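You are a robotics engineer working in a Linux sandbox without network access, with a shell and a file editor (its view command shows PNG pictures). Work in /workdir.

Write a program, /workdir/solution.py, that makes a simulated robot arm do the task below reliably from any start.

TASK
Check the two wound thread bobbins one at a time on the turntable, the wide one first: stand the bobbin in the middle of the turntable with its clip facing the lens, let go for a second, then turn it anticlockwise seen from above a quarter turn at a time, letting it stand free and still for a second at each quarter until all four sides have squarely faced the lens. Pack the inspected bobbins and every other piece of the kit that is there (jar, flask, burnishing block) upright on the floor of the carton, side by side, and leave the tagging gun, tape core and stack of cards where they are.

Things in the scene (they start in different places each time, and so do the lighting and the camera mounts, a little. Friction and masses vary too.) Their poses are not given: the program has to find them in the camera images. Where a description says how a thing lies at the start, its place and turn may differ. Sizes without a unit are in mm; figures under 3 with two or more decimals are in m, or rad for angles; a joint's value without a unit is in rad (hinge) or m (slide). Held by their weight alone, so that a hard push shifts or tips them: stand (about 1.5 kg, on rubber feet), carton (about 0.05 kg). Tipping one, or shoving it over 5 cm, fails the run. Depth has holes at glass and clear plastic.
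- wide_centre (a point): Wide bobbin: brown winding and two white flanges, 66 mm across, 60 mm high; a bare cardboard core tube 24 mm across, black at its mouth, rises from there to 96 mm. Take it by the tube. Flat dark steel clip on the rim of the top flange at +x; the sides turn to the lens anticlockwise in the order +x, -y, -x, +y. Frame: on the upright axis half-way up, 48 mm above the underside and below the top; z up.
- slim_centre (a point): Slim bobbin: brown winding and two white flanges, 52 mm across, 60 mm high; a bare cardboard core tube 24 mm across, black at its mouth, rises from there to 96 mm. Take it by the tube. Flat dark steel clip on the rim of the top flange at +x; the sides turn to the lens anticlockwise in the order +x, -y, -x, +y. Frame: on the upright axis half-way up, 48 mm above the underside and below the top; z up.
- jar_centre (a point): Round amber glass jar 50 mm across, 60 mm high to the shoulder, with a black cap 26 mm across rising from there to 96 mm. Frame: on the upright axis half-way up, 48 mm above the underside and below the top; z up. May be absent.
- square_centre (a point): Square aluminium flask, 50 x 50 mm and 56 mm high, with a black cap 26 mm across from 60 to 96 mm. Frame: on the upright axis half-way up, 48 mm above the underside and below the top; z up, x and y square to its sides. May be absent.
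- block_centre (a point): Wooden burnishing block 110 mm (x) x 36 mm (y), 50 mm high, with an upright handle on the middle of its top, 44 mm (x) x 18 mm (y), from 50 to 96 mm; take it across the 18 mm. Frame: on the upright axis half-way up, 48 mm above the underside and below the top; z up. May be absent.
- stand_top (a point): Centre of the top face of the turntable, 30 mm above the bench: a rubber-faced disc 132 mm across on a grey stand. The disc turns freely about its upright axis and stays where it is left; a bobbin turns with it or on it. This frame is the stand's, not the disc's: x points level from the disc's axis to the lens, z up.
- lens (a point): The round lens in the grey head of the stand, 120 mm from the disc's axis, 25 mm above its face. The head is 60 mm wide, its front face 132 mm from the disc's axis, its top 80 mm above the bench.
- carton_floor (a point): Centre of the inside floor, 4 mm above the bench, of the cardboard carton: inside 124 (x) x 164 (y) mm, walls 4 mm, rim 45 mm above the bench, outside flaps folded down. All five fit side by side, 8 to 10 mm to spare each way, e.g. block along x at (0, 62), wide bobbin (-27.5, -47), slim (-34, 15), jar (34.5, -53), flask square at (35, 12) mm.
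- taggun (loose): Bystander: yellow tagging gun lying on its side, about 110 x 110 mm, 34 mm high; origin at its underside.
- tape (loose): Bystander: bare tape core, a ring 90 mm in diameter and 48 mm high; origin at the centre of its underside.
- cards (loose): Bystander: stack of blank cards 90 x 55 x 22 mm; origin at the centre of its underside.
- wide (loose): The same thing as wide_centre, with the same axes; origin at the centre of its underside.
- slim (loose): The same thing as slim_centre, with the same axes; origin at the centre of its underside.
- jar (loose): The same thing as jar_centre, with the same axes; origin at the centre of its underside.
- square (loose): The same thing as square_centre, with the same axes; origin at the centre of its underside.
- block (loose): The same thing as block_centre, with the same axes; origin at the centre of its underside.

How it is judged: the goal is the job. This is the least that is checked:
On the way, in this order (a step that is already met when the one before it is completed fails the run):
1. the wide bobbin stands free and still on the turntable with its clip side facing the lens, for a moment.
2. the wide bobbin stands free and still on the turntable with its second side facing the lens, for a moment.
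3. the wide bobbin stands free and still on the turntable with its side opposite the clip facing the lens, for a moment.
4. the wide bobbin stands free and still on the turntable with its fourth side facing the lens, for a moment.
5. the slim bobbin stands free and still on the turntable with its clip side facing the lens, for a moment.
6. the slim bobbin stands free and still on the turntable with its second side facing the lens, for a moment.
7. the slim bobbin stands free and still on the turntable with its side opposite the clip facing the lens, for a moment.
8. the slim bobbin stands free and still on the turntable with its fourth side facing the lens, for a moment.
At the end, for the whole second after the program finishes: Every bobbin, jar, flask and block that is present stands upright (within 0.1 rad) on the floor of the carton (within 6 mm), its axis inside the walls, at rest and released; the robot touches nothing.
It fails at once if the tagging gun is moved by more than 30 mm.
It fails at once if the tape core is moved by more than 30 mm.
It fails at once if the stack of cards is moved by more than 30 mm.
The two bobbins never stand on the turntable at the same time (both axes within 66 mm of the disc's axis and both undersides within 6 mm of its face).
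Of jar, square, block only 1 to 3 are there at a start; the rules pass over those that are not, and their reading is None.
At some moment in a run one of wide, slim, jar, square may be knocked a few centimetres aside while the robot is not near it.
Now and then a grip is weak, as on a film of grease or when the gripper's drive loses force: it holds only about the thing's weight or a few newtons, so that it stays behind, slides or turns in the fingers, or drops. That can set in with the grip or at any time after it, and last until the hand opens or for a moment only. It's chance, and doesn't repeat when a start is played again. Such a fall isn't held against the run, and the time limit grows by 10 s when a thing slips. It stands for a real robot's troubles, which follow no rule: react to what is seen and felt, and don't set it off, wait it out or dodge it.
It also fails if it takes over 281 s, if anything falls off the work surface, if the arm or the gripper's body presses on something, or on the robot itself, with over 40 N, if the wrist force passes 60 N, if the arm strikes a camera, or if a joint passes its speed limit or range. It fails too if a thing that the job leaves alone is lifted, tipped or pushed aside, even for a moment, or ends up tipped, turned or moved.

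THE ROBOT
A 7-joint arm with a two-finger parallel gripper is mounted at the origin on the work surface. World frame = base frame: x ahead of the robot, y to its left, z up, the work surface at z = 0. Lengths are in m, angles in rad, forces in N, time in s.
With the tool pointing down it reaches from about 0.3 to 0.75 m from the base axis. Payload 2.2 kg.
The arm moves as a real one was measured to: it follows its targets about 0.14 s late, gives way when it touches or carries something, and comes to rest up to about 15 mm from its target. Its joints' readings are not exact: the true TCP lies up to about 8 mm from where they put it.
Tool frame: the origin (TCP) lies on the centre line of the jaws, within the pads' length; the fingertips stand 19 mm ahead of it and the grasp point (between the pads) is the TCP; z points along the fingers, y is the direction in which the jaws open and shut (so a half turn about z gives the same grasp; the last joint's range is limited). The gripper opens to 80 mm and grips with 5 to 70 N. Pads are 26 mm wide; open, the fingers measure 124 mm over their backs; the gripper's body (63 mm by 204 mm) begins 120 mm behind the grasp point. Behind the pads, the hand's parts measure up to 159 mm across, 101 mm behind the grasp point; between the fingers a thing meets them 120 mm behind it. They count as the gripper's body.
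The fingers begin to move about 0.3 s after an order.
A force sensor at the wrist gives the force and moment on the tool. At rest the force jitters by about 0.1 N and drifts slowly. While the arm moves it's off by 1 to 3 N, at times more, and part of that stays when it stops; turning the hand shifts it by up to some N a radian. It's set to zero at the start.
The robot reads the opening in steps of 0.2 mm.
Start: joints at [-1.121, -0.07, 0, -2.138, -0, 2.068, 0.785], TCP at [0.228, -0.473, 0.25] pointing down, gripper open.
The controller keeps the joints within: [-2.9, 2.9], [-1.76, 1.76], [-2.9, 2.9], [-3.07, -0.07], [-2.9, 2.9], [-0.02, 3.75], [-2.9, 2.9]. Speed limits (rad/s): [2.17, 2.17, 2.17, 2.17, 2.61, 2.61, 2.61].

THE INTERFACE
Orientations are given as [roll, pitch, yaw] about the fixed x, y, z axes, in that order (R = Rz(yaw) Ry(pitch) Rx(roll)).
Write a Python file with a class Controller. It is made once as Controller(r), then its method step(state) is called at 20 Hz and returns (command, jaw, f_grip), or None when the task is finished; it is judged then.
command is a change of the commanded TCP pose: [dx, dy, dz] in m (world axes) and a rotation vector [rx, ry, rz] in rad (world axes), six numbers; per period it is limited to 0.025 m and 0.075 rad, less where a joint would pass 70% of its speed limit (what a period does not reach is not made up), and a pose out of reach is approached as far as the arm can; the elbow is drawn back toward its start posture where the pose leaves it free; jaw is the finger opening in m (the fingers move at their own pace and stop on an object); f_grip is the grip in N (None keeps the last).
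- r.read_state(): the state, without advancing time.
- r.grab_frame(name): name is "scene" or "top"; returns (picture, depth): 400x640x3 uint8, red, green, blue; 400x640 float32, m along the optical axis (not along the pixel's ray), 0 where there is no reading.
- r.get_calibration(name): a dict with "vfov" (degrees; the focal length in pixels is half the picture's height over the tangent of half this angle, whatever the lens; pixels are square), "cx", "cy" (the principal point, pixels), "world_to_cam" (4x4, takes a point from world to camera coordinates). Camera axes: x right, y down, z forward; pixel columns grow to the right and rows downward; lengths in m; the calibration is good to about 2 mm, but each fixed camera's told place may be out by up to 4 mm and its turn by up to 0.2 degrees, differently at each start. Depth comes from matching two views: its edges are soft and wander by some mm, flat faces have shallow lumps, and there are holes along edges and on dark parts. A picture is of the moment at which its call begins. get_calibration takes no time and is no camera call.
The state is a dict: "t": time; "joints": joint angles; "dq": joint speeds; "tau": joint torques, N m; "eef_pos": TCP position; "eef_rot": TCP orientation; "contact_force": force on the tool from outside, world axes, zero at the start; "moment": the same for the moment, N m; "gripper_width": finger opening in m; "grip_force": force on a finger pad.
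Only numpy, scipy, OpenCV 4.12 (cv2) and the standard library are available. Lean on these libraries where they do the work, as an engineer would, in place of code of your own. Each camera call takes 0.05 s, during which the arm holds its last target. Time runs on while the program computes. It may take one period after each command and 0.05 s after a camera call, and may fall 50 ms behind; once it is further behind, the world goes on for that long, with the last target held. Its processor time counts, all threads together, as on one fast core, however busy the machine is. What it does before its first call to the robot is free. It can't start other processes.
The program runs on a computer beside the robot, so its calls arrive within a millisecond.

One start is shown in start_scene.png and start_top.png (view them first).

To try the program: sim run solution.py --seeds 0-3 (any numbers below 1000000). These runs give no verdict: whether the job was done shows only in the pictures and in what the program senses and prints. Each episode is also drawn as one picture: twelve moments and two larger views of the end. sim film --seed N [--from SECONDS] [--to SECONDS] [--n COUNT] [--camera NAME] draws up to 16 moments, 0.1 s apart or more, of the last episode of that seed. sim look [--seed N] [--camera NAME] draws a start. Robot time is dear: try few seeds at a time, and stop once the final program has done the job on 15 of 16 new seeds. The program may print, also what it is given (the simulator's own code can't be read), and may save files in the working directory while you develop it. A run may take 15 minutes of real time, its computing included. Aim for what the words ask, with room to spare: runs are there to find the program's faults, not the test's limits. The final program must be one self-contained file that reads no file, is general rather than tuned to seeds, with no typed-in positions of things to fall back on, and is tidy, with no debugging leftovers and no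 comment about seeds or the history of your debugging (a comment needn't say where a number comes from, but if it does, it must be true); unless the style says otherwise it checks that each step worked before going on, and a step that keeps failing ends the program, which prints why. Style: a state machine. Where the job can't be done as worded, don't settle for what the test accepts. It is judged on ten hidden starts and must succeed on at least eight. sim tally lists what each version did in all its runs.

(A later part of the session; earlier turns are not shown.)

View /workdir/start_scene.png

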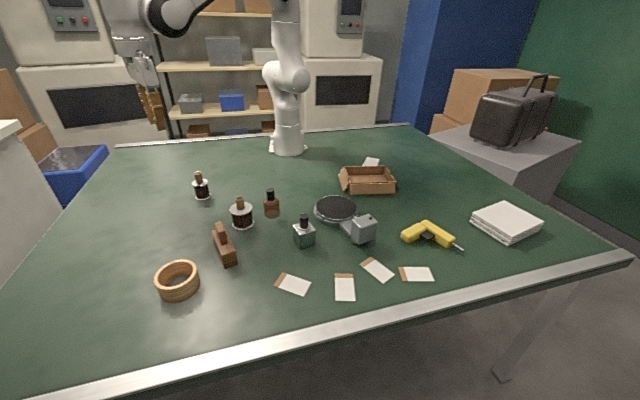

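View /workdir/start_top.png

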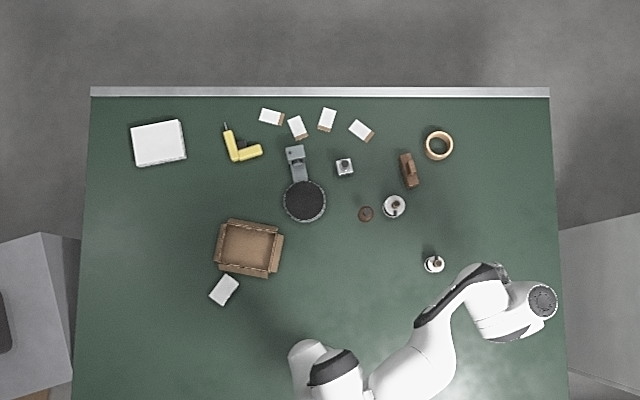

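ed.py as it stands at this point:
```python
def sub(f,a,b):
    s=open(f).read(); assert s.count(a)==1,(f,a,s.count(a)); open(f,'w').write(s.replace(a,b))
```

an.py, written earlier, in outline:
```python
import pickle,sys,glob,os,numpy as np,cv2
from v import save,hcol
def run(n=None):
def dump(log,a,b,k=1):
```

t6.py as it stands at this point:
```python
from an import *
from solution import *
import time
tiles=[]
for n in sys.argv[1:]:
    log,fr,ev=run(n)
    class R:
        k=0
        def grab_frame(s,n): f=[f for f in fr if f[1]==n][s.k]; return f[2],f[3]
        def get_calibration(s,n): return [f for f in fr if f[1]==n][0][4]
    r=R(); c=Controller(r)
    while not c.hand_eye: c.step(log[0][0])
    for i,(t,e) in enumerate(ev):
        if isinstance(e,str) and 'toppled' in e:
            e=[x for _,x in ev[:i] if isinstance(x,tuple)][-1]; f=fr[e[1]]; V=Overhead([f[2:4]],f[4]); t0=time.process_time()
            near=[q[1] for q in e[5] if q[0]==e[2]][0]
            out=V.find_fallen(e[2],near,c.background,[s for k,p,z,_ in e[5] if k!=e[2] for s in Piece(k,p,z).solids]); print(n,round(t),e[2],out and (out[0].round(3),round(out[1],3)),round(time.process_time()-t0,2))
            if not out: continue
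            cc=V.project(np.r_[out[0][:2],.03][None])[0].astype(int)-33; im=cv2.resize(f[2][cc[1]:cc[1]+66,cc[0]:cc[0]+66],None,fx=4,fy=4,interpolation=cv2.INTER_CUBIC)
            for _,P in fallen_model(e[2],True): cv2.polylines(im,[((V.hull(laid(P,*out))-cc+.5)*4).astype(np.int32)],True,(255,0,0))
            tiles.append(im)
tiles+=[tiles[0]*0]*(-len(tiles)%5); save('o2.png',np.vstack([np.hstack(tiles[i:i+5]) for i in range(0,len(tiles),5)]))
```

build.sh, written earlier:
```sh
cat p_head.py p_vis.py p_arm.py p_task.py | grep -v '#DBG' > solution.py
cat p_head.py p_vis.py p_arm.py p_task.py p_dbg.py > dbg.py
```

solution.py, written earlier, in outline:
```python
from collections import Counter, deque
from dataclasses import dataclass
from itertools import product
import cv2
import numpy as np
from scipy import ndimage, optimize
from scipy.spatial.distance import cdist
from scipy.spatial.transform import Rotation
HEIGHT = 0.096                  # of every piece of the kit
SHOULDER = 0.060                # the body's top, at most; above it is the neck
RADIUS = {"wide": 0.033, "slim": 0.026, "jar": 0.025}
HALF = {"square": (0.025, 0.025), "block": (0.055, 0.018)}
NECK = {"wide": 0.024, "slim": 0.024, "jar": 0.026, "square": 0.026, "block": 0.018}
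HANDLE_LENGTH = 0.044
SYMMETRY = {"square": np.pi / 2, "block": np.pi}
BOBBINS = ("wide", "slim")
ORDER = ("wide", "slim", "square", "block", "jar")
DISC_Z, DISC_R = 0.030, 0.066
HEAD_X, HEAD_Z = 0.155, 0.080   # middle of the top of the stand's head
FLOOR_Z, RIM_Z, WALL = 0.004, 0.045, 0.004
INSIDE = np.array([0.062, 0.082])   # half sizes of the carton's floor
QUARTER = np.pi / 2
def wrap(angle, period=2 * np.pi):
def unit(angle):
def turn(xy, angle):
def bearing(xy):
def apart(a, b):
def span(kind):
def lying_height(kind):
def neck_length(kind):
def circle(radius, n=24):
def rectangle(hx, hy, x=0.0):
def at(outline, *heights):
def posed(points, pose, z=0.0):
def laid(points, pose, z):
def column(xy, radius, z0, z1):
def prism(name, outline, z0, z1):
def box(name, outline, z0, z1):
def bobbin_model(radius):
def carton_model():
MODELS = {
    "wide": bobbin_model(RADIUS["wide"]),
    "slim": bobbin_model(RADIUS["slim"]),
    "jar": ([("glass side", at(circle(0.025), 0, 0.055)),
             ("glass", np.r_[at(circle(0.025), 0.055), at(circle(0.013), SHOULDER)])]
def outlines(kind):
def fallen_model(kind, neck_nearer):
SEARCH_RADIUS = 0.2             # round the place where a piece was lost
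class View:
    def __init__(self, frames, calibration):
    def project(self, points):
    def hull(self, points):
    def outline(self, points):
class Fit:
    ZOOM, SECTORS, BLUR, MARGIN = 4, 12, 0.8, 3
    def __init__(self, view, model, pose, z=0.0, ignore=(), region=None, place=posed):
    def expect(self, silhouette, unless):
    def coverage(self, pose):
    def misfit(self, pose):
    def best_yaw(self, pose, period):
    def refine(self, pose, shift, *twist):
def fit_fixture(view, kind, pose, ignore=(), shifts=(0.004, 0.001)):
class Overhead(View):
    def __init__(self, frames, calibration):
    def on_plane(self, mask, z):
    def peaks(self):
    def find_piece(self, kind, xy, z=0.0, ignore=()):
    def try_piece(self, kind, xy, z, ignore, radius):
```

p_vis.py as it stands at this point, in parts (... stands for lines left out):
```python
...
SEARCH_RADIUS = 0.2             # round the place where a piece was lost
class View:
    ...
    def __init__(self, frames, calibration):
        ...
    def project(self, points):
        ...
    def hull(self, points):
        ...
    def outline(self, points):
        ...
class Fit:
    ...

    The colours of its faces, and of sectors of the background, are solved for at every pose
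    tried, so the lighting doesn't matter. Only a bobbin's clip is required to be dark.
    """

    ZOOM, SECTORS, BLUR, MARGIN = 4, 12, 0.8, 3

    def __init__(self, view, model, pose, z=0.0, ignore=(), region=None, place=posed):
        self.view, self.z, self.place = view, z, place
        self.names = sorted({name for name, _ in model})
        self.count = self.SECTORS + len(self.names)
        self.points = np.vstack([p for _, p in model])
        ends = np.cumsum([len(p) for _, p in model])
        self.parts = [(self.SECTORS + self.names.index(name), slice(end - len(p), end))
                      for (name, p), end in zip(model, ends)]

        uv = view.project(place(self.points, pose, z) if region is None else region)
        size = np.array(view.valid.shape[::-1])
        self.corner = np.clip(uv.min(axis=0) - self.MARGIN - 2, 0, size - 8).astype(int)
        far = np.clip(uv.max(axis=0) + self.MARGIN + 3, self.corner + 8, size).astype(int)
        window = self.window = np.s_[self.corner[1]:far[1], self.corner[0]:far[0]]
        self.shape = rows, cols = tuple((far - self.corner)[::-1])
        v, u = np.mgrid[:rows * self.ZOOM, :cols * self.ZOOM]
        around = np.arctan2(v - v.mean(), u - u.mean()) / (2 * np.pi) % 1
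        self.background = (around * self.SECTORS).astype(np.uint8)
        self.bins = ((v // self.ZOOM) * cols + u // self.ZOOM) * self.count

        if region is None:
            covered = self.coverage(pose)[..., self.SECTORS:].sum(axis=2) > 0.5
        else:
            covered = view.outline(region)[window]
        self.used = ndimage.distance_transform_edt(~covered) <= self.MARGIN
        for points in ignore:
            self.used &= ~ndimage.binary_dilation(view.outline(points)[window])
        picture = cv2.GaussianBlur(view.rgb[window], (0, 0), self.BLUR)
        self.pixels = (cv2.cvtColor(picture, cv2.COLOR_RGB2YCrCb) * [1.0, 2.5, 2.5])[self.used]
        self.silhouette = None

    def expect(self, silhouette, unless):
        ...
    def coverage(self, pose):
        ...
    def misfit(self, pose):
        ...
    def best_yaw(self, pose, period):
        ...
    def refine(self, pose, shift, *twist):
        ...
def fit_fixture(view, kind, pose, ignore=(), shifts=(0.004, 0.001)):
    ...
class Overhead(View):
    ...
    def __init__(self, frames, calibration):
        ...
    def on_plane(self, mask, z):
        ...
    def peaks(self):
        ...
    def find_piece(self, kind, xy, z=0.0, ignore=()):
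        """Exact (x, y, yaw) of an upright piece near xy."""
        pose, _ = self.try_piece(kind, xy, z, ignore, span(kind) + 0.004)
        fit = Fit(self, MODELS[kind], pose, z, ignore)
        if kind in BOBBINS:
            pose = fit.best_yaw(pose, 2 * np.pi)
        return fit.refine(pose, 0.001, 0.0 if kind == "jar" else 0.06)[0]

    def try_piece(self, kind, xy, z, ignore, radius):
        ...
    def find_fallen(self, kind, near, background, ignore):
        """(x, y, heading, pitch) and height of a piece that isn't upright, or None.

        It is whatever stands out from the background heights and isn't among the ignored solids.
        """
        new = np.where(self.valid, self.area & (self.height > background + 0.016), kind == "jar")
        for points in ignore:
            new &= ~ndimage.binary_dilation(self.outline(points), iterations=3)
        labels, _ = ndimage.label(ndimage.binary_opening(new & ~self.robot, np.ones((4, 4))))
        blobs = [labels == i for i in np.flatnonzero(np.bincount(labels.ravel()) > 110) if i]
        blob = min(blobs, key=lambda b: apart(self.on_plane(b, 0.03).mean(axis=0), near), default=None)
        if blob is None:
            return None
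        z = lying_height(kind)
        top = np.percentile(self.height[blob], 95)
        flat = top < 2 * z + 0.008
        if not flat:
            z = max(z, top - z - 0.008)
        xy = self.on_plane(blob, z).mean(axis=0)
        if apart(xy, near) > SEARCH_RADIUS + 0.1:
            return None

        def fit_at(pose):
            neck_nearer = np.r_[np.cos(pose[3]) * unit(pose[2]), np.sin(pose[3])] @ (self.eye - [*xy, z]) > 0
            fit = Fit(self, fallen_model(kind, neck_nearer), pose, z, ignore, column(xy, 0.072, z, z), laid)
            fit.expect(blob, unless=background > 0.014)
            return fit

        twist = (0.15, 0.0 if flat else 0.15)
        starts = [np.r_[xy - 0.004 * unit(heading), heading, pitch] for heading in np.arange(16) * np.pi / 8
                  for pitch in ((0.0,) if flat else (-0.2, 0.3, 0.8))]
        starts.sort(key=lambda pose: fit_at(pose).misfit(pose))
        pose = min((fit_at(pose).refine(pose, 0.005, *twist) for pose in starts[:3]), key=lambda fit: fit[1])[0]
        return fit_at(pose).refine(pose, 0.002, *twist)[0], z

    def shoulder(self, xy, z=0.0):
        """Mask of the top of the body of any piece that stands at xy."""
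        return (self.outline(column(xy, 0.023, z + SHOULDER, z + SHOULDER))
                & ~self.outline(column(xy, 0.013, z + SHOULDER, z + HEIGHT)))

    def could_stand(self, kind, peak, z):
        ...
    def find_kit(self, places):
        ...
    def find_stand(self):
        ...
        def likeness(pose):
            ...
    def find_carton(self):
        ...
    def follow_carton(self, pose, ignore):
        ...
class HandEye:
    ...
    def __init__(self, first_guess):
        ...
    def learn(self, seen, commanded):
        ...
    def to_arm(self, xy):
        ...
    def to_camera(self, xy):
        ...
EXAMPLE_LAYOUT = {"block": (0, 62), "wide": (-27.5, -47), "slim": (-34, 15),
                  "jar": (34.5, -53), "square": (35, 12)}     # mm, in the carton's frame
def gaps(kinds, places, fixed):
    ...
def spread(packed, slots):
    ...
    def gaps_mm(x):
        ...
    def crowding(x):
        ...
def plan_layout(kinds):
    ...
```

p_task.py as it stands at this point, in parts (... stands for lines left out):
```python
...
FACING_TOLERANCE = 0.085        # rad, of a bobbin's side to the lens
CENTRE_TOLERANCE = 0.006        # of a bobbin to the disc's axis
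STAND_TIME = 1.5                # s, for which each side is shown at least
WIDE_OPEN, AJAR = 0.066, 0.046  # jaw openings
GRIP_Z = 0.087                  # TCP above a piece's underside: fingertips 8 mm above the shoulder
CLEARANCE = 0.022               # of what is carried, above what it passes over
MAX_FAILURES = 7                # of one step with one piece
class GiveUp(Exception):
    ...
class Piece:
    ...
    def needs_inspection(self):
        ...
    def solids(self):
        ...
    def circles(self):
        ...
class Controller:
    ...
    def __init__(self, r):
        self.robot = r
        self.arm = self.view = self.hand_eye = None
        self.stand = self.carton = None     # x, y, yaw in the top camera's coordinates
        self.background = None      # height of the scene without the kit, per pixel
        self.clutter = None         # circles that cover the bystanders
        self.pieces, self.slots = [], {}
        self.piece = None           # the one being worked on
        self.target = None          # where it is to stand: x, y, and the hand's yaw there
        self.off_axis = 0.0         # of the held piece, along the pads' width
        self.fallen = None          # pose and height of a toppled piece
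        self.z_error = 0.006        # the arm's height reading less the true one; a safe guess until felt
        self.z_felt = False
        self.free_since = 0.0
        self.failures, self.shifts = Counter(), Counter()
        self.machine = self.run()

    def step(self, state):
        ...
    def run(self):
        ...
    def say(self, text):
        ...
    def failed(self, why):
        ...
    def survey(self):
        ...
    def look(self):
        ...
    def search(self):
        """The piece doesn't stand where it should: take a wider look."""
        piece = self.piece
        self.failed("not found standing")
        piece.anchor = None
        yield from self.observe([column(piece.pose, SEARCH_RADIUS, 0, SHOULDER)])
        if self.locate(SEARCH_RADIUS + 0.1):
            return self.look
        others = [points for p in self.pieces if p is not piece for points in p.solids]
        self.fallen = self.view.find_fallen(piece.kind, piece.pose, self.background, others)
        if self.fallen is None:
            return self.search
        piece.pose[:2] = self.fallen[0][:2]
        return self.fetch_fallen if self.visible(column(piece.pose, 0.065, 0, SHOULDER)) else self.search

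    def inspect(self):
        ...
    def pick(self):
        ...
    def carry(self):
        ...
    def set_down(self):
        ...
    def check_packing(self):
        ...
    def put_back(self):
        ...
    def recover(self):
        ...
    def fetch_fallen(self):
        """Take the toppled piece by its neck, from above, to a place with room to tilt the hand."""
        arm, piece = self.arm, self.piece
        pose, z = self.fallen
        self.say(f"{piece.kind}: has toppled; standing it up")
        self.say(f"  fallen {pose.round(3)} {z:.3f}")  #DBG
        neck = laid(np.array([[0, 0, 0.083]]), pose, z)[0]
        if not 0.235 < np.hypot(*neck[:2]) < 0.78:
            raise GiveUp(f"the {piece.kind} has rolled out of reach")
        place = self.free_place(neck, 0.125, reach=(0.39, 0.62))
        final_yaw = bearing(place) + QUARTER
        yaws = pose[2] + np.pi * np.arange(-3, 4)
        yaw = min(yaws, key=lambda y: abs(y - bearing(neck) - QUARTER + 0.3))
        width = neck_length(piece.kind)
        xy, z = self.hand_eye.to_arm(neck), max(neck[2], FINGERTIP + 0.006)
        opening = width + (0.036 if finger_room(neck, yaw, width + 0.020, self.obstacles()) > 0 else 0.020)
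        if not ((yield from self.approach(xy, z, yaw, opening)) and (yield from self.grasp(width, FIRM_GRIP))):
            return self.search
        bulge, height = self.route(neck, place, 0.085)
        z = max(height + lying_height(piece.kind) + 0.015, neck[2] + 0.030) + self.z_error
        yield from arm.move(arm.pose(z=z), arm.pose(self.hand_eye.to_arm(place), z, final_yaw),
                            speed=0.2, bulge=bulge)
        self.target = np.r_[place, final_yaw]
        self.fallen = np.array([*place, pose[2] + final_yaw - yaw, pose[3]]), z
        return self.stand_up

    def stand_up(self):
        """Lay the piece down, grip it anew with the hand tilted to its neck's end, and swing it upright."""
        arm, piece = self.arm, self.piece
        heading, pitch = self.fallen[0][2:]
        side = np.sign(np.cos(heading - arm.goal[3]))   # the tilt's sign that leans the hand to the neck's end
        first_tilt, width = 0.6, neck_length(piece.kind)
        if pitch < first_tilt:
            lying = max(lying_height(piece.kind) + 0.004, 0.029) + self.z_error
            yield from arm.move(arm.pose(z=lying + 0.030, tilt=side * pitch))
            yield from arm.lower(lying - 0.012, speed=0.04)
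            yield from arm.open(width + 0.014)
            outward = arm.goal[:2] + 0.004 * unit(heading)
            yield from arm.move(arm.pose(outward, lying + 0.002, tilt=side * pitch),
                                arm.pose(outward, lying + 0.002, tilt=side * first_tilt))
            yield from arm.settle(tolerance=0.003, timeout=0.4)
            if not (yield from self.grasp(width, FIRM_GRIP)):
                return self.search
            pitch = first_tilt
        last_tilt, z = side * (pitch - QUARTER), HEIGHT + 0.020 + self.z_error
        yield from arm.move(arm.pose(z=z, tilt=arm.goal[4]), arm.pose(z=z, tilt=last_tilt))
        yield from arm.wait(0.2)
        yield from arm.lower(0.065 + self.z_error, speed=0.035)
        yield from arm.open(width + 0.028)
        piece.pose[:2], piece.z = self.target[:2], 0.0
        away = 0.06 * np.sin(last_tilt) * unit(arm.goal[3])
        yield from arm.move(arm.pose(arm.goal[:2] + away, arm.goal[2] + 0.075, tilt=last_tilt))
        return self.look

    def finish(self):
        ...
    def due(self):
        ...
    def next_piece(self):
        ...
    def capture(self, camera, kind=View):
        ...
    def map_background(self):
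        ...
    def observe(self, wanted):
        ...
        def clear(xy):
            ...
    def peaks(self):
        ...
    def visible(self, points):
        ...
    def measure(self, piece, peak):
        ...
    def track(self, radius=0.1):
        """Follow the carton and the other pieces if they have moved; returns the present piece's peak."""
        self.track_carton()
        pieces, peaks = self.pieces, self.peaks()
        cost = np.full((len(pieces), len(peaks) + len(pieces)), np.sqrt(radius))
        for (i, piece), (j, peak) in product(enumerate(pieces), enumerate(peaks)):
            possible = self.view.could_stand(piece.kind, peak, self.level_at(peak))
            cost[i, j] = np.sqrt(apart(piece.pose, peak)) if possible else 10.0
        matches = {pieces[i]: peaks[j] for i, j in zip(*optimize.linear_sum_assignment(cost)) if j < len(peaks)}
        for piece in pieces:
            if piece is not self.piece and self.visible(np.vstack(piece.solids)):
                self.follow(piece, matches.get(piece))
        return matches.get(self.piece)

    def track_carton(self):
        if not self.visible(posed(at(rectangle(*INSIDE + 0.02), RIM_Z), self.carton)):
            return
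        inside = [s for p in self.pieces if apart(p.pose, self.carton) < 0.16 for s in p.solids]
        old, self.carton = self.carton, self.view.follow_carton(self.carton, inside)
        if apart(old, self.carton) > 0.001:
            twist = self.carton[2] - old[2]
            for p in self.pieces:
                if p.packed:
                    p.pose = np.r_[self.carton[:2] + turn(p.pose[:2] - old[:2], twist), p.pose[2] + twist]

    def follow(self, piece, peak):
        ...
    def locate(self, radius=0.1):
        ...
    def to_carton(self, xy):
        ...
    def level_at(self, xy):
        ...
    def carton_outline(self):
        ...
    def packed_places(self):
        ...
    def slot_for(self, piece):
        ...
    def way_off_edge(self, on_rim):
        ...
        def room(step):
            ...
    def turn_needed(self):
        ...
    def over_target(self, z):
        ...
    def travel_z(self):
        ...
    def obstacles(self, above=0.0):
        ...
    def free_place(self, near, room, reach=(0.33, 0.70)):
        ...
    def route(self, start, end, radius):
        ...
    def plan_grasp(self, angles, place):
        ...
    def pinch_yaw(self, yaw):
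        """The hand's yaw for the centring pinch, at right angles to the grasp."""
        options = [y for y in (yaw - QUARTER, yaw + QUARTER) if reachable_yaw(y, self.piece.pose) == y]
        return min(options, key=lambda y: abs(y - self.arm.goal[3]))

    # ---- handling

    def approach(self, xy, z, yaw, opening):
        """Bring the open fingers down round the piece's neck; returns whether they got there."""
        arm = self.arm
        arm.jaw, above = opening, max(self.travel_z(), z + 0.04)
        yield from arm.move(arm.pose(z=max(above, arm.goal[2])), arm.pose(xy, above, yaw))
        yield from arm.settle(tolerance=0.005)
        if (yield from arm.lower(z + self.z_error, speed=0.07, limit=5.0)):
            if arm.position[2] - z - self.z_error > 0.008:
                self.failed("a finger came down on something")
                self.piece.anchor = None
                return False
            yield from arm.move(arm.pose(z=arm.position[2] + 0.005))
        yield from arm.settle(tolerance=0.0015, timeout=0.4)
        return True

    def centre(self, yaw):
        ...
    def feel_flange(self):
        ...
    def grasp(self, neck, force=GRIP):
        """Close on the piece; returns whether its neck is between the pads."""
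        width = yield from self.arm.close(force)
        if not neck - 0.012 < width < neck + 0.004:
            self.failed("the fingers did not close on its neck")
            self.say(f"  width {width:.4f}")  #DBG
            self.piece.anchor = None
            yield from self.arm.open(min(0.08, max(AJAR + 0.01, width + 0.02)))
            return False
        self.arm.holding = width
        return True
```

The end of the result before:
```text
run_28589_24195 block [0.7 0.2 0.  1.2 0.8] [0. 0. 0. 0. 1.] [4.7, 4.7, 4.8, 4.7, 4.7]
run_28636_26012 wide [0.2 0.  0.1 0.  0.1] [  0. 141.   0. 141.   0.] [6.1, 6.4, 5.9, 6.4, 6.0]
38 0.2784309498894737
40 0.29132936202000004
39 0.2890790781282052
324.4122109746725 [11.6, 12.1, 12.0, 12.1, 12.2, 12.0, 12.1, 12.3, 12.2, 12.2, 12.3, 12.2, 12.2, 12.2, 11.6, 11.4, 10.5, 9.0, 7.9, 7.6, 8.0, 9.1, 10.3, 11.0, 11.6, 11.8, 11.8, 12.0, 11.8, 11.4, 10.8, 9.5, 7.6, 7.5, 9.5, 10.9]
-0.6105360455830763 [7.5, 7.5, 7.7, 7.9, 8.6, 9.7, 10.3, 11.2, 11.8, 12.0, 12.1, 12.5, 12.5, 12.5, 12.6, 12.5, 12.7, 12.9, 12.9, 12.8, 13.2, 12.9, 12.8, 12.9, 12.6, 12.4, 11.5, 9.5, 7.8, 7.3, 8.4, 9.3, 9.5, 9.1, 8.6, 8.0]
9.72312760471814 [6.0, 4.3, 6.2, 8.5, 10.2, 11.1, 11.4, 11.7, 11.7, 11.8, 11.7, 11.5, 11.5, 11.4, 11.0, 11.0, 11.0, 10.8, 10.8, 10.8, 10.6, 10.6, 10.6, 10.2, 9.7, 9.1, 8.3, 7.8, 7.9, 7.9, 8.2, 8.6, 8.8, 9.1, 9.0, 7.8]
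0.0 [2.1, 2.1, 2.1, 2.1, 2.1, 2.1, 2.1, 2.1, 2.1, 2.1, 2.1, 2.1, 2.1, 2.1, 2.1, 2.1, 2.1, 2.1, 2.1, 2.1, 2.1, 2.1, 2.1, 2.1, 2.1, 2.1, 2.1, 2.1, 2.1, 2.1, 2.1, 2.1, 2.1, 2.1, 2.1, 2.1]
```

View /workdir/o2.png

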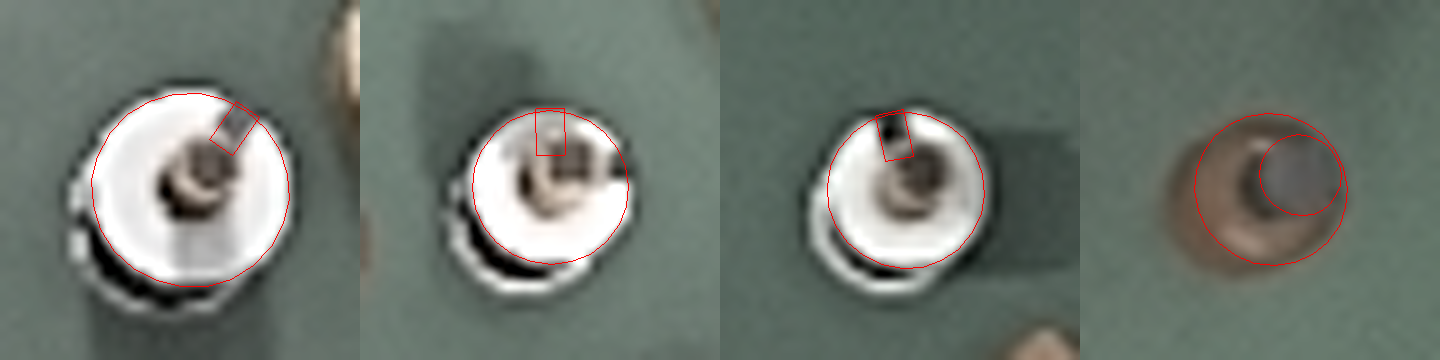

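```bash
cd /workdir; python3 - <<'E'
from ed import sub
sub('p_vis.py','region=None, place=posed):','region=None, place=posed, ceiling=255.0):')
sub('p_vis.py','cv2.GaussianBlur(view.rgb[window], (0, 0), self.BLUR)','cv2.GaussianBlur(np.minimum(view.rgb[window], ceiling), (0, 0), self.BLUR)')
sub('p_vis.py','''        fit = Fit(self, MODELS[kind], pose, z, ignore)
        if kind in BOBBINS:
            pose = fit.best_yaw(pose, 2 * np.pi)
        return fit.refine(pose, 0.001, 0.0 if kind == "jar" else 0.06)[0]
''','''        if kind not in BOBBINS:
            return Fit(self, MODELS[kind], pose, z, ignore).refine(pose, 0.001, 0.06 * (kind in SYMMETRY))[0]
        # Cut off the light down to that of the tube's shadow, which could be taken for the clip.
        ceiling = CEIL * float(np.percentile(self.rgb[self.shoulder(pose, z)], 70))
        fit = Fit(self, MODELS[kind], pose, z, ignore, ceiling=ceiling)
        return fit.refine(fit.best_yaw(pose, 2 * np.pi), 0.001, 0.06)[0]
''')
E
sh build.sh; cat > t10.py <<'E'
from an import *
import solution as S
from solution import *
S.CEIL=float(sys.argv[1]); out=[]
for n,k in (('28636_26012','wide'),('28607_24967','slim')):
    log,fr,ev=run(n); e=[e for t,e in ev if isinstance(e,tuple)][0]; f=fr[0]; V=Overhead([f[2:4]],f[4]); p=[q[1] for q in e[5] if q[0]==k][0]
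    out.append([round(np.degrees(V.find_piece(k,p[:2]+d)[2])) for d in ([0,0],[.003,0],[0,.003],[-.003,0])])
D=[];X=[]
for n in '28280 28310 28304 28418 26912 26800'.split():
    log,fr,ev=run(n); T=np.array([l[0]['t'] for l in log]); prev=None
    for t,e in ev:
        if not isinstance(e,tuple): continue
        q=[q for q in e[5] if q[0]==e[2]][0]
        if e[2] not in BOBBINS: continue
        f=fr[e[1]]; V=Overhead([f[2:4]],f[4])
        if min(apart(p,q[1]) for p in V.peaks())>.02 or q[2]==.004: prev=None; continue
        p=V.find_piece(e[2],q[1][:2]+.002,q[2]); X.append(apart(p,q[1]))
        if prev and prev[1]==e[2] and q[2]==.03:
            idx=[i for i in range(len(log)) if prev[0]<T[i]<t and log[i][5] and log[i][4][0]!='pick']
            if idx and min(log[i][0]['grip_force'] for i in idx)>30: D.append(np.degrees(wrap(p[2]-prev[2]-log[idx[-1]][0]['eef_rot'][2]+log[idx[0]][0]['eef_rot'][2])))
        prev=(t,e[2],p[2])
print(S.CEIL,out,len(D),np.percentile(np.abs(D),[50,80,95,100]).round(1),np.percentile(X,[50,100]).round(4))
E
for c in 2 .8 .7 .6; do OMP_NUM_THREADS=1 python3 t10.py $c & done; wait
```

```text
0.8 [[326, 326, 328, 324], [290, 288, 289, 287]] 52 [1.3 3.  4.5 7.6] [0.0003 0.0008]
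0.7 [[326, 326, 324, 324], [289, 288, 287, 289]] 52 [1.1 2.1 4.5 8.2] [0.0003 0.0008]
0.6 [[325, 324, 326, 326], [288, 288, 290, 288]] 52 [1.5 2.5 3.8 6.5] [0.0004 0.001 ]
2.0 [[183, 326, 185, 186], [0, 0, 1, 0]] 52 [1.6 3.4 8.1 9.7] [0.0001 0.0005]
```

```bash
cd /workdir; sed -i 's/CEIL \* float/0.65 * float/' p_vis.py; cat > p_edge.py <<'E'


_Dbg = Controller
class Controller(_Dbg):
    """Fault injection: the bobbin is let go over the disc's edge, moving outward."""
    todo=None
    def inspect(s):
        if s.todo is None: s.todo=list(DIRS)
        s.failures.clear(); yield
        if not s.todo: s.say('END'); return None
        s.inj=s.todo.pop(0); return s.pick
    def set_down(s):
        if getattr(s,'inj',None) is None: return (yield from super().set_down())
        a=s.arm; d=unit(s.stand[2]+s.inj); s.say(f'INJECT edge {s.inj}'); s.inj=None
        yield from a.move(a.pose(a.goal[:2]+.074*d,a.goal[2]-.008))
        yield from a.wait(.3); yield from a.open(.08); yield from a.wait(.8)
        s.piece.pose[:2]=s.stand[:2]; s.piece.anchor=None
        return s.look
E
cat >> build.sh <<'E'
(cat dbg.py; echo "DIRS=[0.0,0.5,1.6]"; cat p_edge.py) > inj_e1.py
(cat dbg.py; echo "DIRS=[-0.35,0.2,-1.5]"; cat p_edge.py) > inj_e2.py
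E
sh build.sh; (sim run inj_e1.py --seeds 119 > r1.txt 2>&1 &  sleep 5; sim run inj_e2.py --seeds 112 > r2.txt 2>&1 & sleep 5; sim run inj_drop.py --seeds 7 > r3.txt 2>&1; wait); cat r1.txt r2.txt r3.txt | cut -c1-150
```

```text
seed 119: ran (73.46 s, 2.41 s of it while the program computed)
  peaks (forces smoothed over 0.04 s; joint_speed as a share of its limit): {'wrist_N': 10.69, 'joint_speed': 0.68}
  printed:
       1.1 s  found wide, slim, block, jar
      10.4 s    z_error 5.0
      20.3 s    loc wide True z0.03 d [-3.2 -3.3] -3.4deg off [ 2. -1.] tg [-3.2 -3.8] oa 2.1 yaw -1.02 dz -0.1
      24.1 s  INJECT edge 0.0
      28.1 s    loc wide False z0.03 d [0. 0.] 0.0deg
      28.1 s  wide: not found standing
      28.9 s    loc wide False z0.03 d [0. 0.] 0.0deg
      28.9 s  wide: has toppled; standing it up
      28.9 s    fallen [ 0.687  0.122 -0.076  0.258] 0.064
      33.0 s  wide: a finger came down on something
      33.0 s  wide: not found standing
      34.6 s    loc wide False z0.03 d [0. 0.] 0.0deg
      34.6 s  wide: has toppled; standing it up
      34.6 s    fallen [ 0.689  0.122  3.147 -0.21 ] 0.064
      39.9 s  wide: the fingers did not close on its neck
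      39.9 s    width 0.0005
      40.8 s  wide: not found standing
      42.5 s  slim: has been moved by 56 mm
      42.5 s    loc wide False z0.03 d [0. 0.] 0.0deg
      42.5 s  wide: has toppled; standing it up
      42.5 s    fallen [ 0.693  0.128  3.339 -0.21 ] 0.063
      47.9 s  wide: the fingers did not close on its neck
      47.9 s    width 0.0005
      48.8 s  wide: not found standing
      50.5 s    loc wide False z0.03 d [0. 0.] 0.0deg
      50.5 s  wide: has toppled; standing it up
      50.5 s    fallen [ 0.692  0.132  3.265 -0.143] 0.067
      55.8 s  wide: the fingers did not close on its neck
      55.8 s    width 0.0005
      56.7 s  wide: not found standing
      58.3 s    loc wide False z0.03 d [0. 0.] 0.0deg
      58.3 s  wide: has toppled; standing it up
      58.3 s    fallen [ 0.699  0.133  3.111 -0.455] 0.067
      64.0 s  wide: the fingers did not close on its neck
      64.0 s    width 0.0005
      64.9 s  wide: not found standing
      66.6 s    loc wide True z0.0 d [1.4 6.3] 22.4deg
      70.7 s  wide: a finger came down on something
      72.0 s    loc wide False z0.0 d [0. 0.] 0.0deg
      72.0 s  wide: not found standing
      72.0 s  giving up: wide: not found standing (7 times)
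    /workdir/data/run_29333_15461.pkl guess [-1.2 -4.3]
seed 119 drawn, picture: /workdir/pics/film_55_119.png
1 run
seed 112: ran (191.38 s, 2.78 s of it while the program computed)
  peaks (forces smoothed over 0.04 s; joint_speed as a share of its limit): {'wrist_N': 7.58, 'joint_speed': 0.72}
  printed:
       1.1 s  found wide, slim, block
      10.1 s    z_error 5.1
      18.5 s    loc wide True z0.03 d [ 1.8 -2.2] -2.6deg off [-0.8 -1.9] tg [ 2.9 -3.5] oa 2.3 yaw 0.37 dz -0.5
      22.4 s  INJECT edge -0.35
      26.1 s    loc wide False z0.03 d [0. 0.] 0.0deg
      26.1 s  wide: not found standing
      27.2 s    loc wide False z0.03 d [0. 0.] 0.0deg
      27.2 s  wide: has toppled; standing it up
      27.2 s    fallen [ 0.568 -0.032  4.561  0.   ] 0.033
      45.6 s    loc wide True z0.0 d [-10.4 -20. ] 62.3deg
      59.9 s    loc wide False z0.03 d [0. 0.] 0.0deg off [-0.3 -2.5] tg [ 0.7 -1.9] oa 0.4 yaw 1.26 dz 1.0
      59.9 s  wide: not found standing
      60.9 s    loc wide False z0.03 d [0. 0.] 0.0deg
      60.9 s  wide: has toppled; standing it up
      60.9 s    fallen [ 0.583 -0.048  4.778  0.   ] 0.033
      80.0 s    loc wide True z0.0 d [ -5.2 -10.1] -34.8deg
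      93.4 s    loc wide True z0.03 d [-0.  -0.5] 1.4deg off [-0.3 -2. ] tg [ 0.8 -1.3] oa 1.0 yaw -0.19 dz 1.2
      97.2 s  INJECT edge 0.2
     101.2 s    loc wide False z0.03 d [0. 0.] 0.0deg
     101.2 s  wide: not found standing
     102.1 s    loc wide True z0.0 d [ 96.  -30.3] 32.4deg
     107.0 s  wide: the fingers did not close on its neck
     107.0 s    width 0.0492
     108.8 s    loc wide False z0.0 d [0. 0.] 0.0deg
     108.8 s  wide: not found standing
     109.8 s    loc wide False z0.0 d [0. 0.] 0.0deg
     109.8 s  wide: has toppled; standing it up
     109.8 s    fallen [0.715 0.141 0.588 0.   ] 0.033
     113.9 s  wide: a finger came down on something
     113.9 s  wide: not found standing
     115.7 s    loc wide False z0.0 d [0. 0.] 0.0deg
     115.7 s  wide: has toppled; standing it up
     115.7 s    fallen [0.716 0.141 0.571 0.   ] 0.033
     135.0 s    loc wide True z0.0 d [-5.4 12.8] 4.0deg
     148.9 s    loc wide True z0.03 d [-0.3 -0.5] 2.8deg off [-0.  -1.5] tg [ 0.6 -0.2] oa -0.0 yaw 2.32 dz 2.4
     153.3 s  INJECT edge -1.5
     157.1 s    loc wide False z0.03 d [0. 0.] 0.0deg
     157.1 s  wide: not found standing
     158.0 s    loc wide False z0.03 d [0. 0.] 0.0deg
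     158.0 s  wide: has toppled; standing it up
     158.0 s    fallen [ 0.486 -0.019  4.083  0.   ] 0.033
     176.1 s    loc wide True z0.0 d [ 2.5 -9.6] 47.8deg
     189.8 s    loc wide True z0.03 d [-0.5 -0.4] 2.1deg off [ 0.2 -1.6] tg [ 0.4 -1. ] oa -0.6 yaw -1.03 dz 3.6
     190.0 s  END
    /workdir/data/run_29634_15470.pkl guess [ 1. -4.]
seed 112 drawn, picture: /workdir/pics/film_56_112.png
1 run
seed 7: ran (151.51 s, 4.36 s of it while the program computed)
  peaks (forces smoothed over 0.04 s; joint_speed as a share of its limit): {'wrist_N': 13.01, 'joint_speed': 0.74}
  printed:
       1.1 s  found wide, slim, square, block, jar
      10.1 s    z_error 4.4
      14.0 s  INJECT drop 0.34
      14.4 s  wide: slipped out of the fingers
      16.1 s    loc wide False z0.0 d [0. 0.] 0.0deg
      16.1 s  wide: not found standing
      17.0 s    loc wide False z0.0 d [0. 0.] 0.0deg
      17.0 s  wide: not found standing
      18.5 s    loc wide False z0.0 d [0. 0.] 0.0deg
      18.5 s  wide: has toppled; standing it up
      18.5 s    fallen [0.283 0.078 3.343 0.   ] 0.033
      38.2 s  slim: has been moved by 54 mm
      38.2 s    loc wide True z0.0 d [  6.3 -14.6] 26.7deg
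      53.8 s    loc wide True z0.004 d [-1.7 -2.9] -1.1deg off [1.5 4.4] tg [-1.  -3.1] oa -0.5 yaw -0.05 dz 2.1 carton [514.1 344.5 163. ]
      54.1 s    gap 1.7 of 2.6
      54.1 s  wide: packed
      66.3 s  INJECT drop 0.95
      66.7 s  slim: slipped out of the fingers
      68.5 s    loc slim False z0.0 d [0. 0.] 0.0deg
      68.5 s  slim: not found standing
      69.5 s    loc slim False z0.0 d [0. 0.] 0.0deg
      69.5 s  slim: has toppled; standing it up
      69.5 s    fallen [0.387 0.305 2.361 0.   ] 0.026
      89.2 s    loc slim True z0.0 d [-11.3   3.7] -98.3deg
     104.4 s    loc slim True z0.004 d [ 0.5 -1. ] 1.6deg off [0.9 5.3] tg [ 0.8 -0.9] oa 0.0 yaw 1.00 dz -0.5 carton [514.8 344.5 166.3]
     104.7 s    gap 2.1 of 2.1
     104.7 s  slim: packed
     115.8 s  INJECT drop 0.57
     116.2 s  square: slipped out of the fingers
     118.2 s    loc square False z0.0 d [0. 0.] 0.0deg
     118.2 s  square: not found standing
     119.3 s    loc square False z0.0 d [0. 0.] 0.0deg
     119.3 s  square: has toppled; standing it up
     119.3 s    fallen [0.673 0.218 0.2   0.   ] 0.025
     124.7 s  square: a finger came down on something
     124.7 s  square: not found standing
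     126.4 s    loc square False z0.0 d [0. 0.] 0.0deg
     126.4 s  square: has toppled; standing it up
     126.4 s    fallen [0.673 0.216 0.169 0.176] 0.026
     129.6 s  square: a finger came down on something
     129.6 s  square: not found standing
     131.3 s    loc square False z0.0 d [0. 0.] 0.0deg
     131.3 s  square: has toppled; standing it up
     131.3 s    fallen [0.668 0.215 0.198 0.   ] 0.025
     135.4 s  square: a finger came down on something
     135.4 s  square: not found standing
     137.1 s    loc square False z0.0 d [0. 0.] 0.0deg
     137.1 s  square: has toppled; standing it up
     137.1 s    fallen [0.669 0.215 0.234 0.   ] 0.025
     140.2 s  square: a finger came down on something
     140.2 s  square: not found standing
     142.0 s    loc square False z0.0 d [0. 0.] 0.0deg
     142.0 s  square: has toppled; standing it up
     142.0 s    fallen [0.671 0.215 0.2   0.067] 0.025
     145.3 s  square: a finger came down on something
     145.3 s  square: not found standing
     147.0 s    loc square False z0.0 d [0. 0.] 0.0deg
     147.0 s  square: has toppled; standing it up
     147.0 s    fallen [0.669 0.215 0.203 0.   ] 0.025
     150.2 s  square: a finger came down on something
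     150.2 s  square: not found standing
     150.2 s  giving up: square: not found standing (7 times)
    /workdir/data/run_29526_15627.pkl guess [-0.2  1.5]
seed 7 drawn, picture: /workdir/pics/film_57_7.png
1 run
```

```bash
cd /workdir; python3 -c "
from an import *
import solution as S
row=[];row2=[];row3=[]
for n,t,p in (('29333',28.8,(.68,.12)),('29333',50.4,(.68,.12)),('29634',102,(.68,.12)),('29634',109.7,(.7,.14)),('29526',119.2,(.67,.21))):
    log,fr,ev=run(n)
    f=min((f for f in fr if f[1]=='top'),key=lambda f:abs(f[0]-t)); V=S.Overhead([f[2:4]],f[4]); c=V.project(np.r_[p[:2],.04][None])[0].astype(int)-40
    up=lambda x:cv2.resize(x[c[1]:c[1]+80,c[0]:c[0]+80],(320,320),interpolation=cv2.INTER_CUBIC)
    row.append(up(f[2])); row2.append(up(hcol(V.height,V.area)))
save('o2.png',np.vstack([np.hstack(row),np.hstack(row2)]))
dump(log,124.4,124.75,2);dump(log,129.3,129.65,2)
"; sim film --seed 119 --from 26 --to 70 --n 4
```

View /workdir/o2.png

```text
124.45 [725.8 231.3  68.8] y0.20 e [ 0.1  0.6 -0.7] F [-2.6  1.2 -0.6] w46.0 0.1 fetch_fallen.approach.lower
124.55 [725.6 231.5  62. ] y0.20 e [ 0.4  0.4 -0.9] F [-2.8  0.1  0.7] w46.0 0.1 fetch_fallen.approach.lower
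124.65 [725.7 231.6  55.1] y0.20 e [ 0.3  0.2 -1. ] F [-5.   0.5 12.8] w46.0 7.8 search.observe.move
124.75 [726.4 231.9  56.2] y0.20 e [-0.4 -0.1 -9.1] F [-3.1  1.1  1.3] w46.0 0.1 search.observe.move
129.38 [725.7 229.1  72.1] y0.17 e [ 0.4 -0.9 -0.5] F [-3.1  1.3  0.5] w46.0 0.0 fetch_fallen.approach.lower
129.47 [725.6 228.6  65.4] y0.17 e [ 0.4 -0.4 -0.8] F [-3.8  1.8  0.3] w46.0 0.0 fetch_fallen.approach.lower
129.57 [725.7 228.4  58.3] y0.17 e [ 0.4 -0.2 -0.7] F [-3.   1.1  0.4] w46.0 0.0 fetch_fallen.approach.lower
picture: /workdir/pics/part_2_119.png
```

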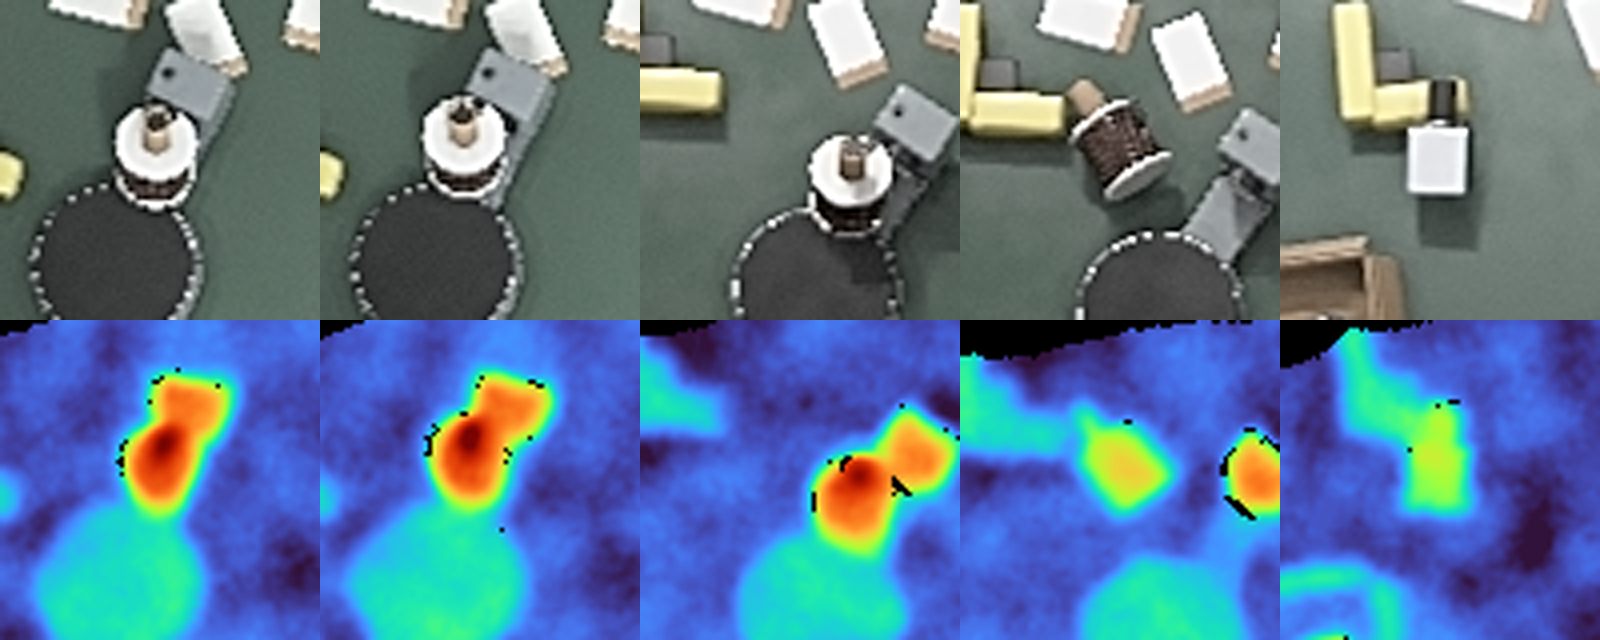

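```bash
cd /workdir; python3 - <<'E'
from ed import sub
s=open('p_vis.py').read()
a=s.index('        z = lying_height(kind)\n'); b=s.index('    def shoulder(')
s=s[:a]+'''        radius, top = lying_height(kind), np.percentile(self.height[blob], 98)
        flat = top < 2 * radius + 0.010
        xy = self.on_plane(blob, max(radius, top - 0.04)).mean(axis=0)
        if apart(xy, near) > SEARCH_RADIUS + 0.1:
            return None

        def height_at(pitch):
            """Of the body's middle, given how high the neck or the body looks in the blurred depth."""
            cos, sin = np.abs(np.cos(pitch)), np.sin(pitch)
            rise = max(0.066 * sin + 0.012 * cos - 0.010, 0.030 * abs(sin) + radius * cos - 0.006)
            return radius if flat else max(radius, top - rise)

        def fit_at(pose):
            z = height_at(pose[3])
            neck_nearer = np.r_[np.cos(pose[3]) * unit(pose[2]), np.sin(pose[3])] @ (self.eye - [*xy, z]) > 0
            region = column(xy, 0.072, height_at(0), height_at(0))
            fit = Fit(self, fallen_model(kind, neck_nearer), pose, z, ignore, region, laid)
            fit.expect(blob, unless=background > 0.014)
            return fit

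        tried, twist = [], (0.15, 0.0 if flat else 0.15)
        for pitch in (0.0,) if flat else (-0.2, 0.3, 0.8, 1.25):
            starts = [np.r_[xy - 0.004 * unit(heading), heading, pitch] for heading in np.arange(16) * np.pi / 8]
            starts.sort(key=lambda pose: fit_at(pose).misfit(pose))
            tried += [fit_at(pose).refine(pose, 0.005, *twist) for pose in starts[:3 if flat else 2]]
        pose = min(tried, key=lambda result: result[1])[0]
        pose = fit_at(pose).refine(pose, 0.002, *twist)[0]
        if pose[3] > QUARTER:
            pose[2:] = pose[2] + np.pi, np.pi - pose[3]
        return pose, height_at(pose[3])

'''+s[b:]
open('p_vis.py','w').write(s)
sub('p_vis.py','< 0.110:','< 0.106:')
sub('p_task.py','''            cost[i, j] = np.sqrt''','''            if piece is self.piece and self.may_lean(peak):
                possible = False
            cost[i, j] = np.sqrt''')
sub('p_task.py','''    def track_carton(self):''','''    def may_lean(self, peak):
        """Whether there is reason to think that the piece, if it is at this peak, isn't quite upright."""
        over_the_edge = self.piece.z == DISC_Z and DISC_R - 0.006 < apart(peak, self.stand) < 0.15
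        return over_the_edge or self.fumbles % 4 >= 2

    def track_carton(self):''')
sub('p_task.py','''        self.free_since = 0.0
''','''        self.free_since = 0.0       # time at which the last piece was let go
        self.fumbles = 0            # grasps in a row that have failed
''')
sub('p_task.py','''        if self.fallen is None:
''','''        if self.fallen is None:
            self.fumbles = 0
''')
sub('p_task.py','''    def approach(self, xy, z, yaw, opening):
        """Bring the open fingers down round the piece's neck; returns whether they got there."""''','''    def approach(self, xy, z, yaw, opening, slack=0.008):
        """Bring the open fingers down round the piece's neck; returns whether they got within slack of z."""''')
sub('p_task.py','''> 0.008:
                self.failed("a finger came down on something")
                self.piece.anchor = None
''','''> slack:
                self.fumbled("a finger came down on something")
''')
sub('p_task.py','''            self.failed("the fingers did not close on its neck")
''','''            self.fumbled("the fingers did not close on its neck")
''')
sub('p_task.py','''            self.piece.anchor = None
            yield from self.arm.open(min''','''            yield from self.arm.open(min''')
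sub('p_task.py','''        self.arm.holding = width
        return True
''','''        self.arm.holding, self.fumbles = width, 0
        return True

    def fumbled(self, why):
        self.failed(why)
        self.piece.anchor = None
        self.fumbles += 1
''')
sub('p_task.py','''        if not ((yield from self.approach(xy, z, yaw, opening)) and (yield from self.grasp(width, FIRM_GRIP))):
            return self.search
''','''        reached = yield from self.approach(xy, z, yaw, opening, slack=0.028 if self.fumbles else 0.010)
        if not reached or not (yield from self.grasp(width, FIRM_GRIP)):
            return self.search
''')
sub('p_task.py','''        z = max(height + lying_height(piece.kind) + 0.015, neck[2] + 0.030) + self.z_error
''','''        hangs = 0.083 * max(np.sin(pose[3]), 0.2) + lying_height(piece.kind) * np.cos(pose[3])
        z = max(height + hangs + self.z_error, arm.position[2] + 0.030)
''')
sub('p_task.py','''        z = HEIGHT''','') if 0 else None
sub('p_task.py','''        yield from arm.move(arm.pose(z=z, tilt=arm.goal[4]), arm.pose(z=z, tilt=last_tilt))
        yield from arm.wait(0.2)
''','''        yield from arm.move(arm.pose(z=z, tilt=arm.goal[4]), arm.pose(z=z, tilt=last_tilt))
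        yield from arm.wait(0.3)
''')
E
sh build.sh; OMP_NUM_THREADS=1 python3 t6.py 29333 29634 29526 | grep -v found;  OMP_NUM_THREADS=1 python3 -c "
from an import *
from solution import *
log,fr,ev=run('29634')
class R:
    def grab_frame(s,n): f=[f for f in fr if f[1]==n][0]; return f[2],f[3]
    def get_calibration(s,n): return [f for f in fr if f[1]==n][0][4]
c=Controller(R())
while not c.hand_eye: c.step(log[0][0])
f=min(fr,key=lambda f:abs(f[0]-102)); V=Overhead([f[2:4]],f[4]); print(V.find_fallen('wide',c.stand,c.background,[]),V.peaks())
for p in c.pieces: print(p.kind,p.pose,c.view.find_fallen(p.kind,p.pose,c.background,[s for q in c.pieces if q is not p for s in q.solids]))"
```

View /workdir/o2.png

```text
29333 29 wide (array([ 0.68 ,  0.124, -0.3  ,  1.237]), np.float64(0.053)) 2.06
29333 35 wide (array([0.682, 0.124, 5.919, 1.282]), np.float64(0.051)) 1.89
29333 42 wide (array([0.687, 0.129, 6.003, 1.331]), np.float64(0.051)) 1.94
29333 51 wide (array([ 0.688,  0.132, -0.191,  1.377]), np.float64(0.056)) 1.62
29333 58 wide (array([ 0.688,  0.133, -0.193,  1.375]), np.float64(0.055)) 2.04
29634 27 wide (array([ 0.568, -0.032,  4.561,  0.   ]), 0.033) 0.65
29634 61 wide (array([ 0.582, -0.048,  4.774,  0.   ]), 0.033) 0.9
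29634 110 wide (array([0.715, 0.141, 0.588, 0.   ]), 0.033) 0.77
29634 116 wide (array([0.716, 0.141, 0.571, 0.   ]), 0.033) 0.95
29634 158 wide (array([ 0.486, -0.019,  4.083,  0.   ]), 0.033) 0.99
29526 18 wide (array([0.283, 0.078, 3.344, 0.   ]), 0.033) 0.87
29526 70 slim (array([0.387, 0.305, 2.361, 0.   ]), 0.026) 1.0
29526 119 square (array([0.673, 0.218, 0.2  , 0.   ]), 0.025) 0.77
29526 126 square (array([0.669, 0.215, 0.217, 0.   ]), 0.025) 0.79
29526 131 square (array([0.668, 0.215, 0.198, 0.   ]), 0.025) 0.93
29526 137 square (array([0.669, 0.215, 0.234, 0.   ]), 0.025) 0.96
29526 142 square (array([0.669, 0.215, 0.201, 0.   ]), 0.025) 0.89
29526 147 square (array([0.669, 0.215, 0.203, 0.   ]), 0.025) 0.93
   0.0 s  found wide, slim, block
(array([ 0.65836868,  0.07795181, -0.25299088,  1.29857846]), np.float64(0.047534329600589766)) [array([0.670082  , 0.06976543, 0.10737529], dtype=float32), array([ 0.67910135, -0.11083794,  0.09232505], dtype=float32), array([ 0.4312753 , -0.10433797,  0.08965462], dtype=float32), array([0.69495666, 0.02365917, 0.08076894], dtype=float32)]
wide [ 0.5371888  -0.34816166  0.04529288] (array([ 0.53480984, -0.34781332,  0.94735221,  1.52730187]), 0.033)
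slim [ 0.42918773 -0.09927008  0.69718516] (array([ 0.43338102, -0.10043846,  2.78790912,  1.40586224]), np.float64(0.029446485670248025))
block [ 0.68013166 -0.11225938  0.52628898] (array([ 0.67986276, -0.11251451,  8.38676557,  1.56431168]), np.float64(0.032151827938450304))
```

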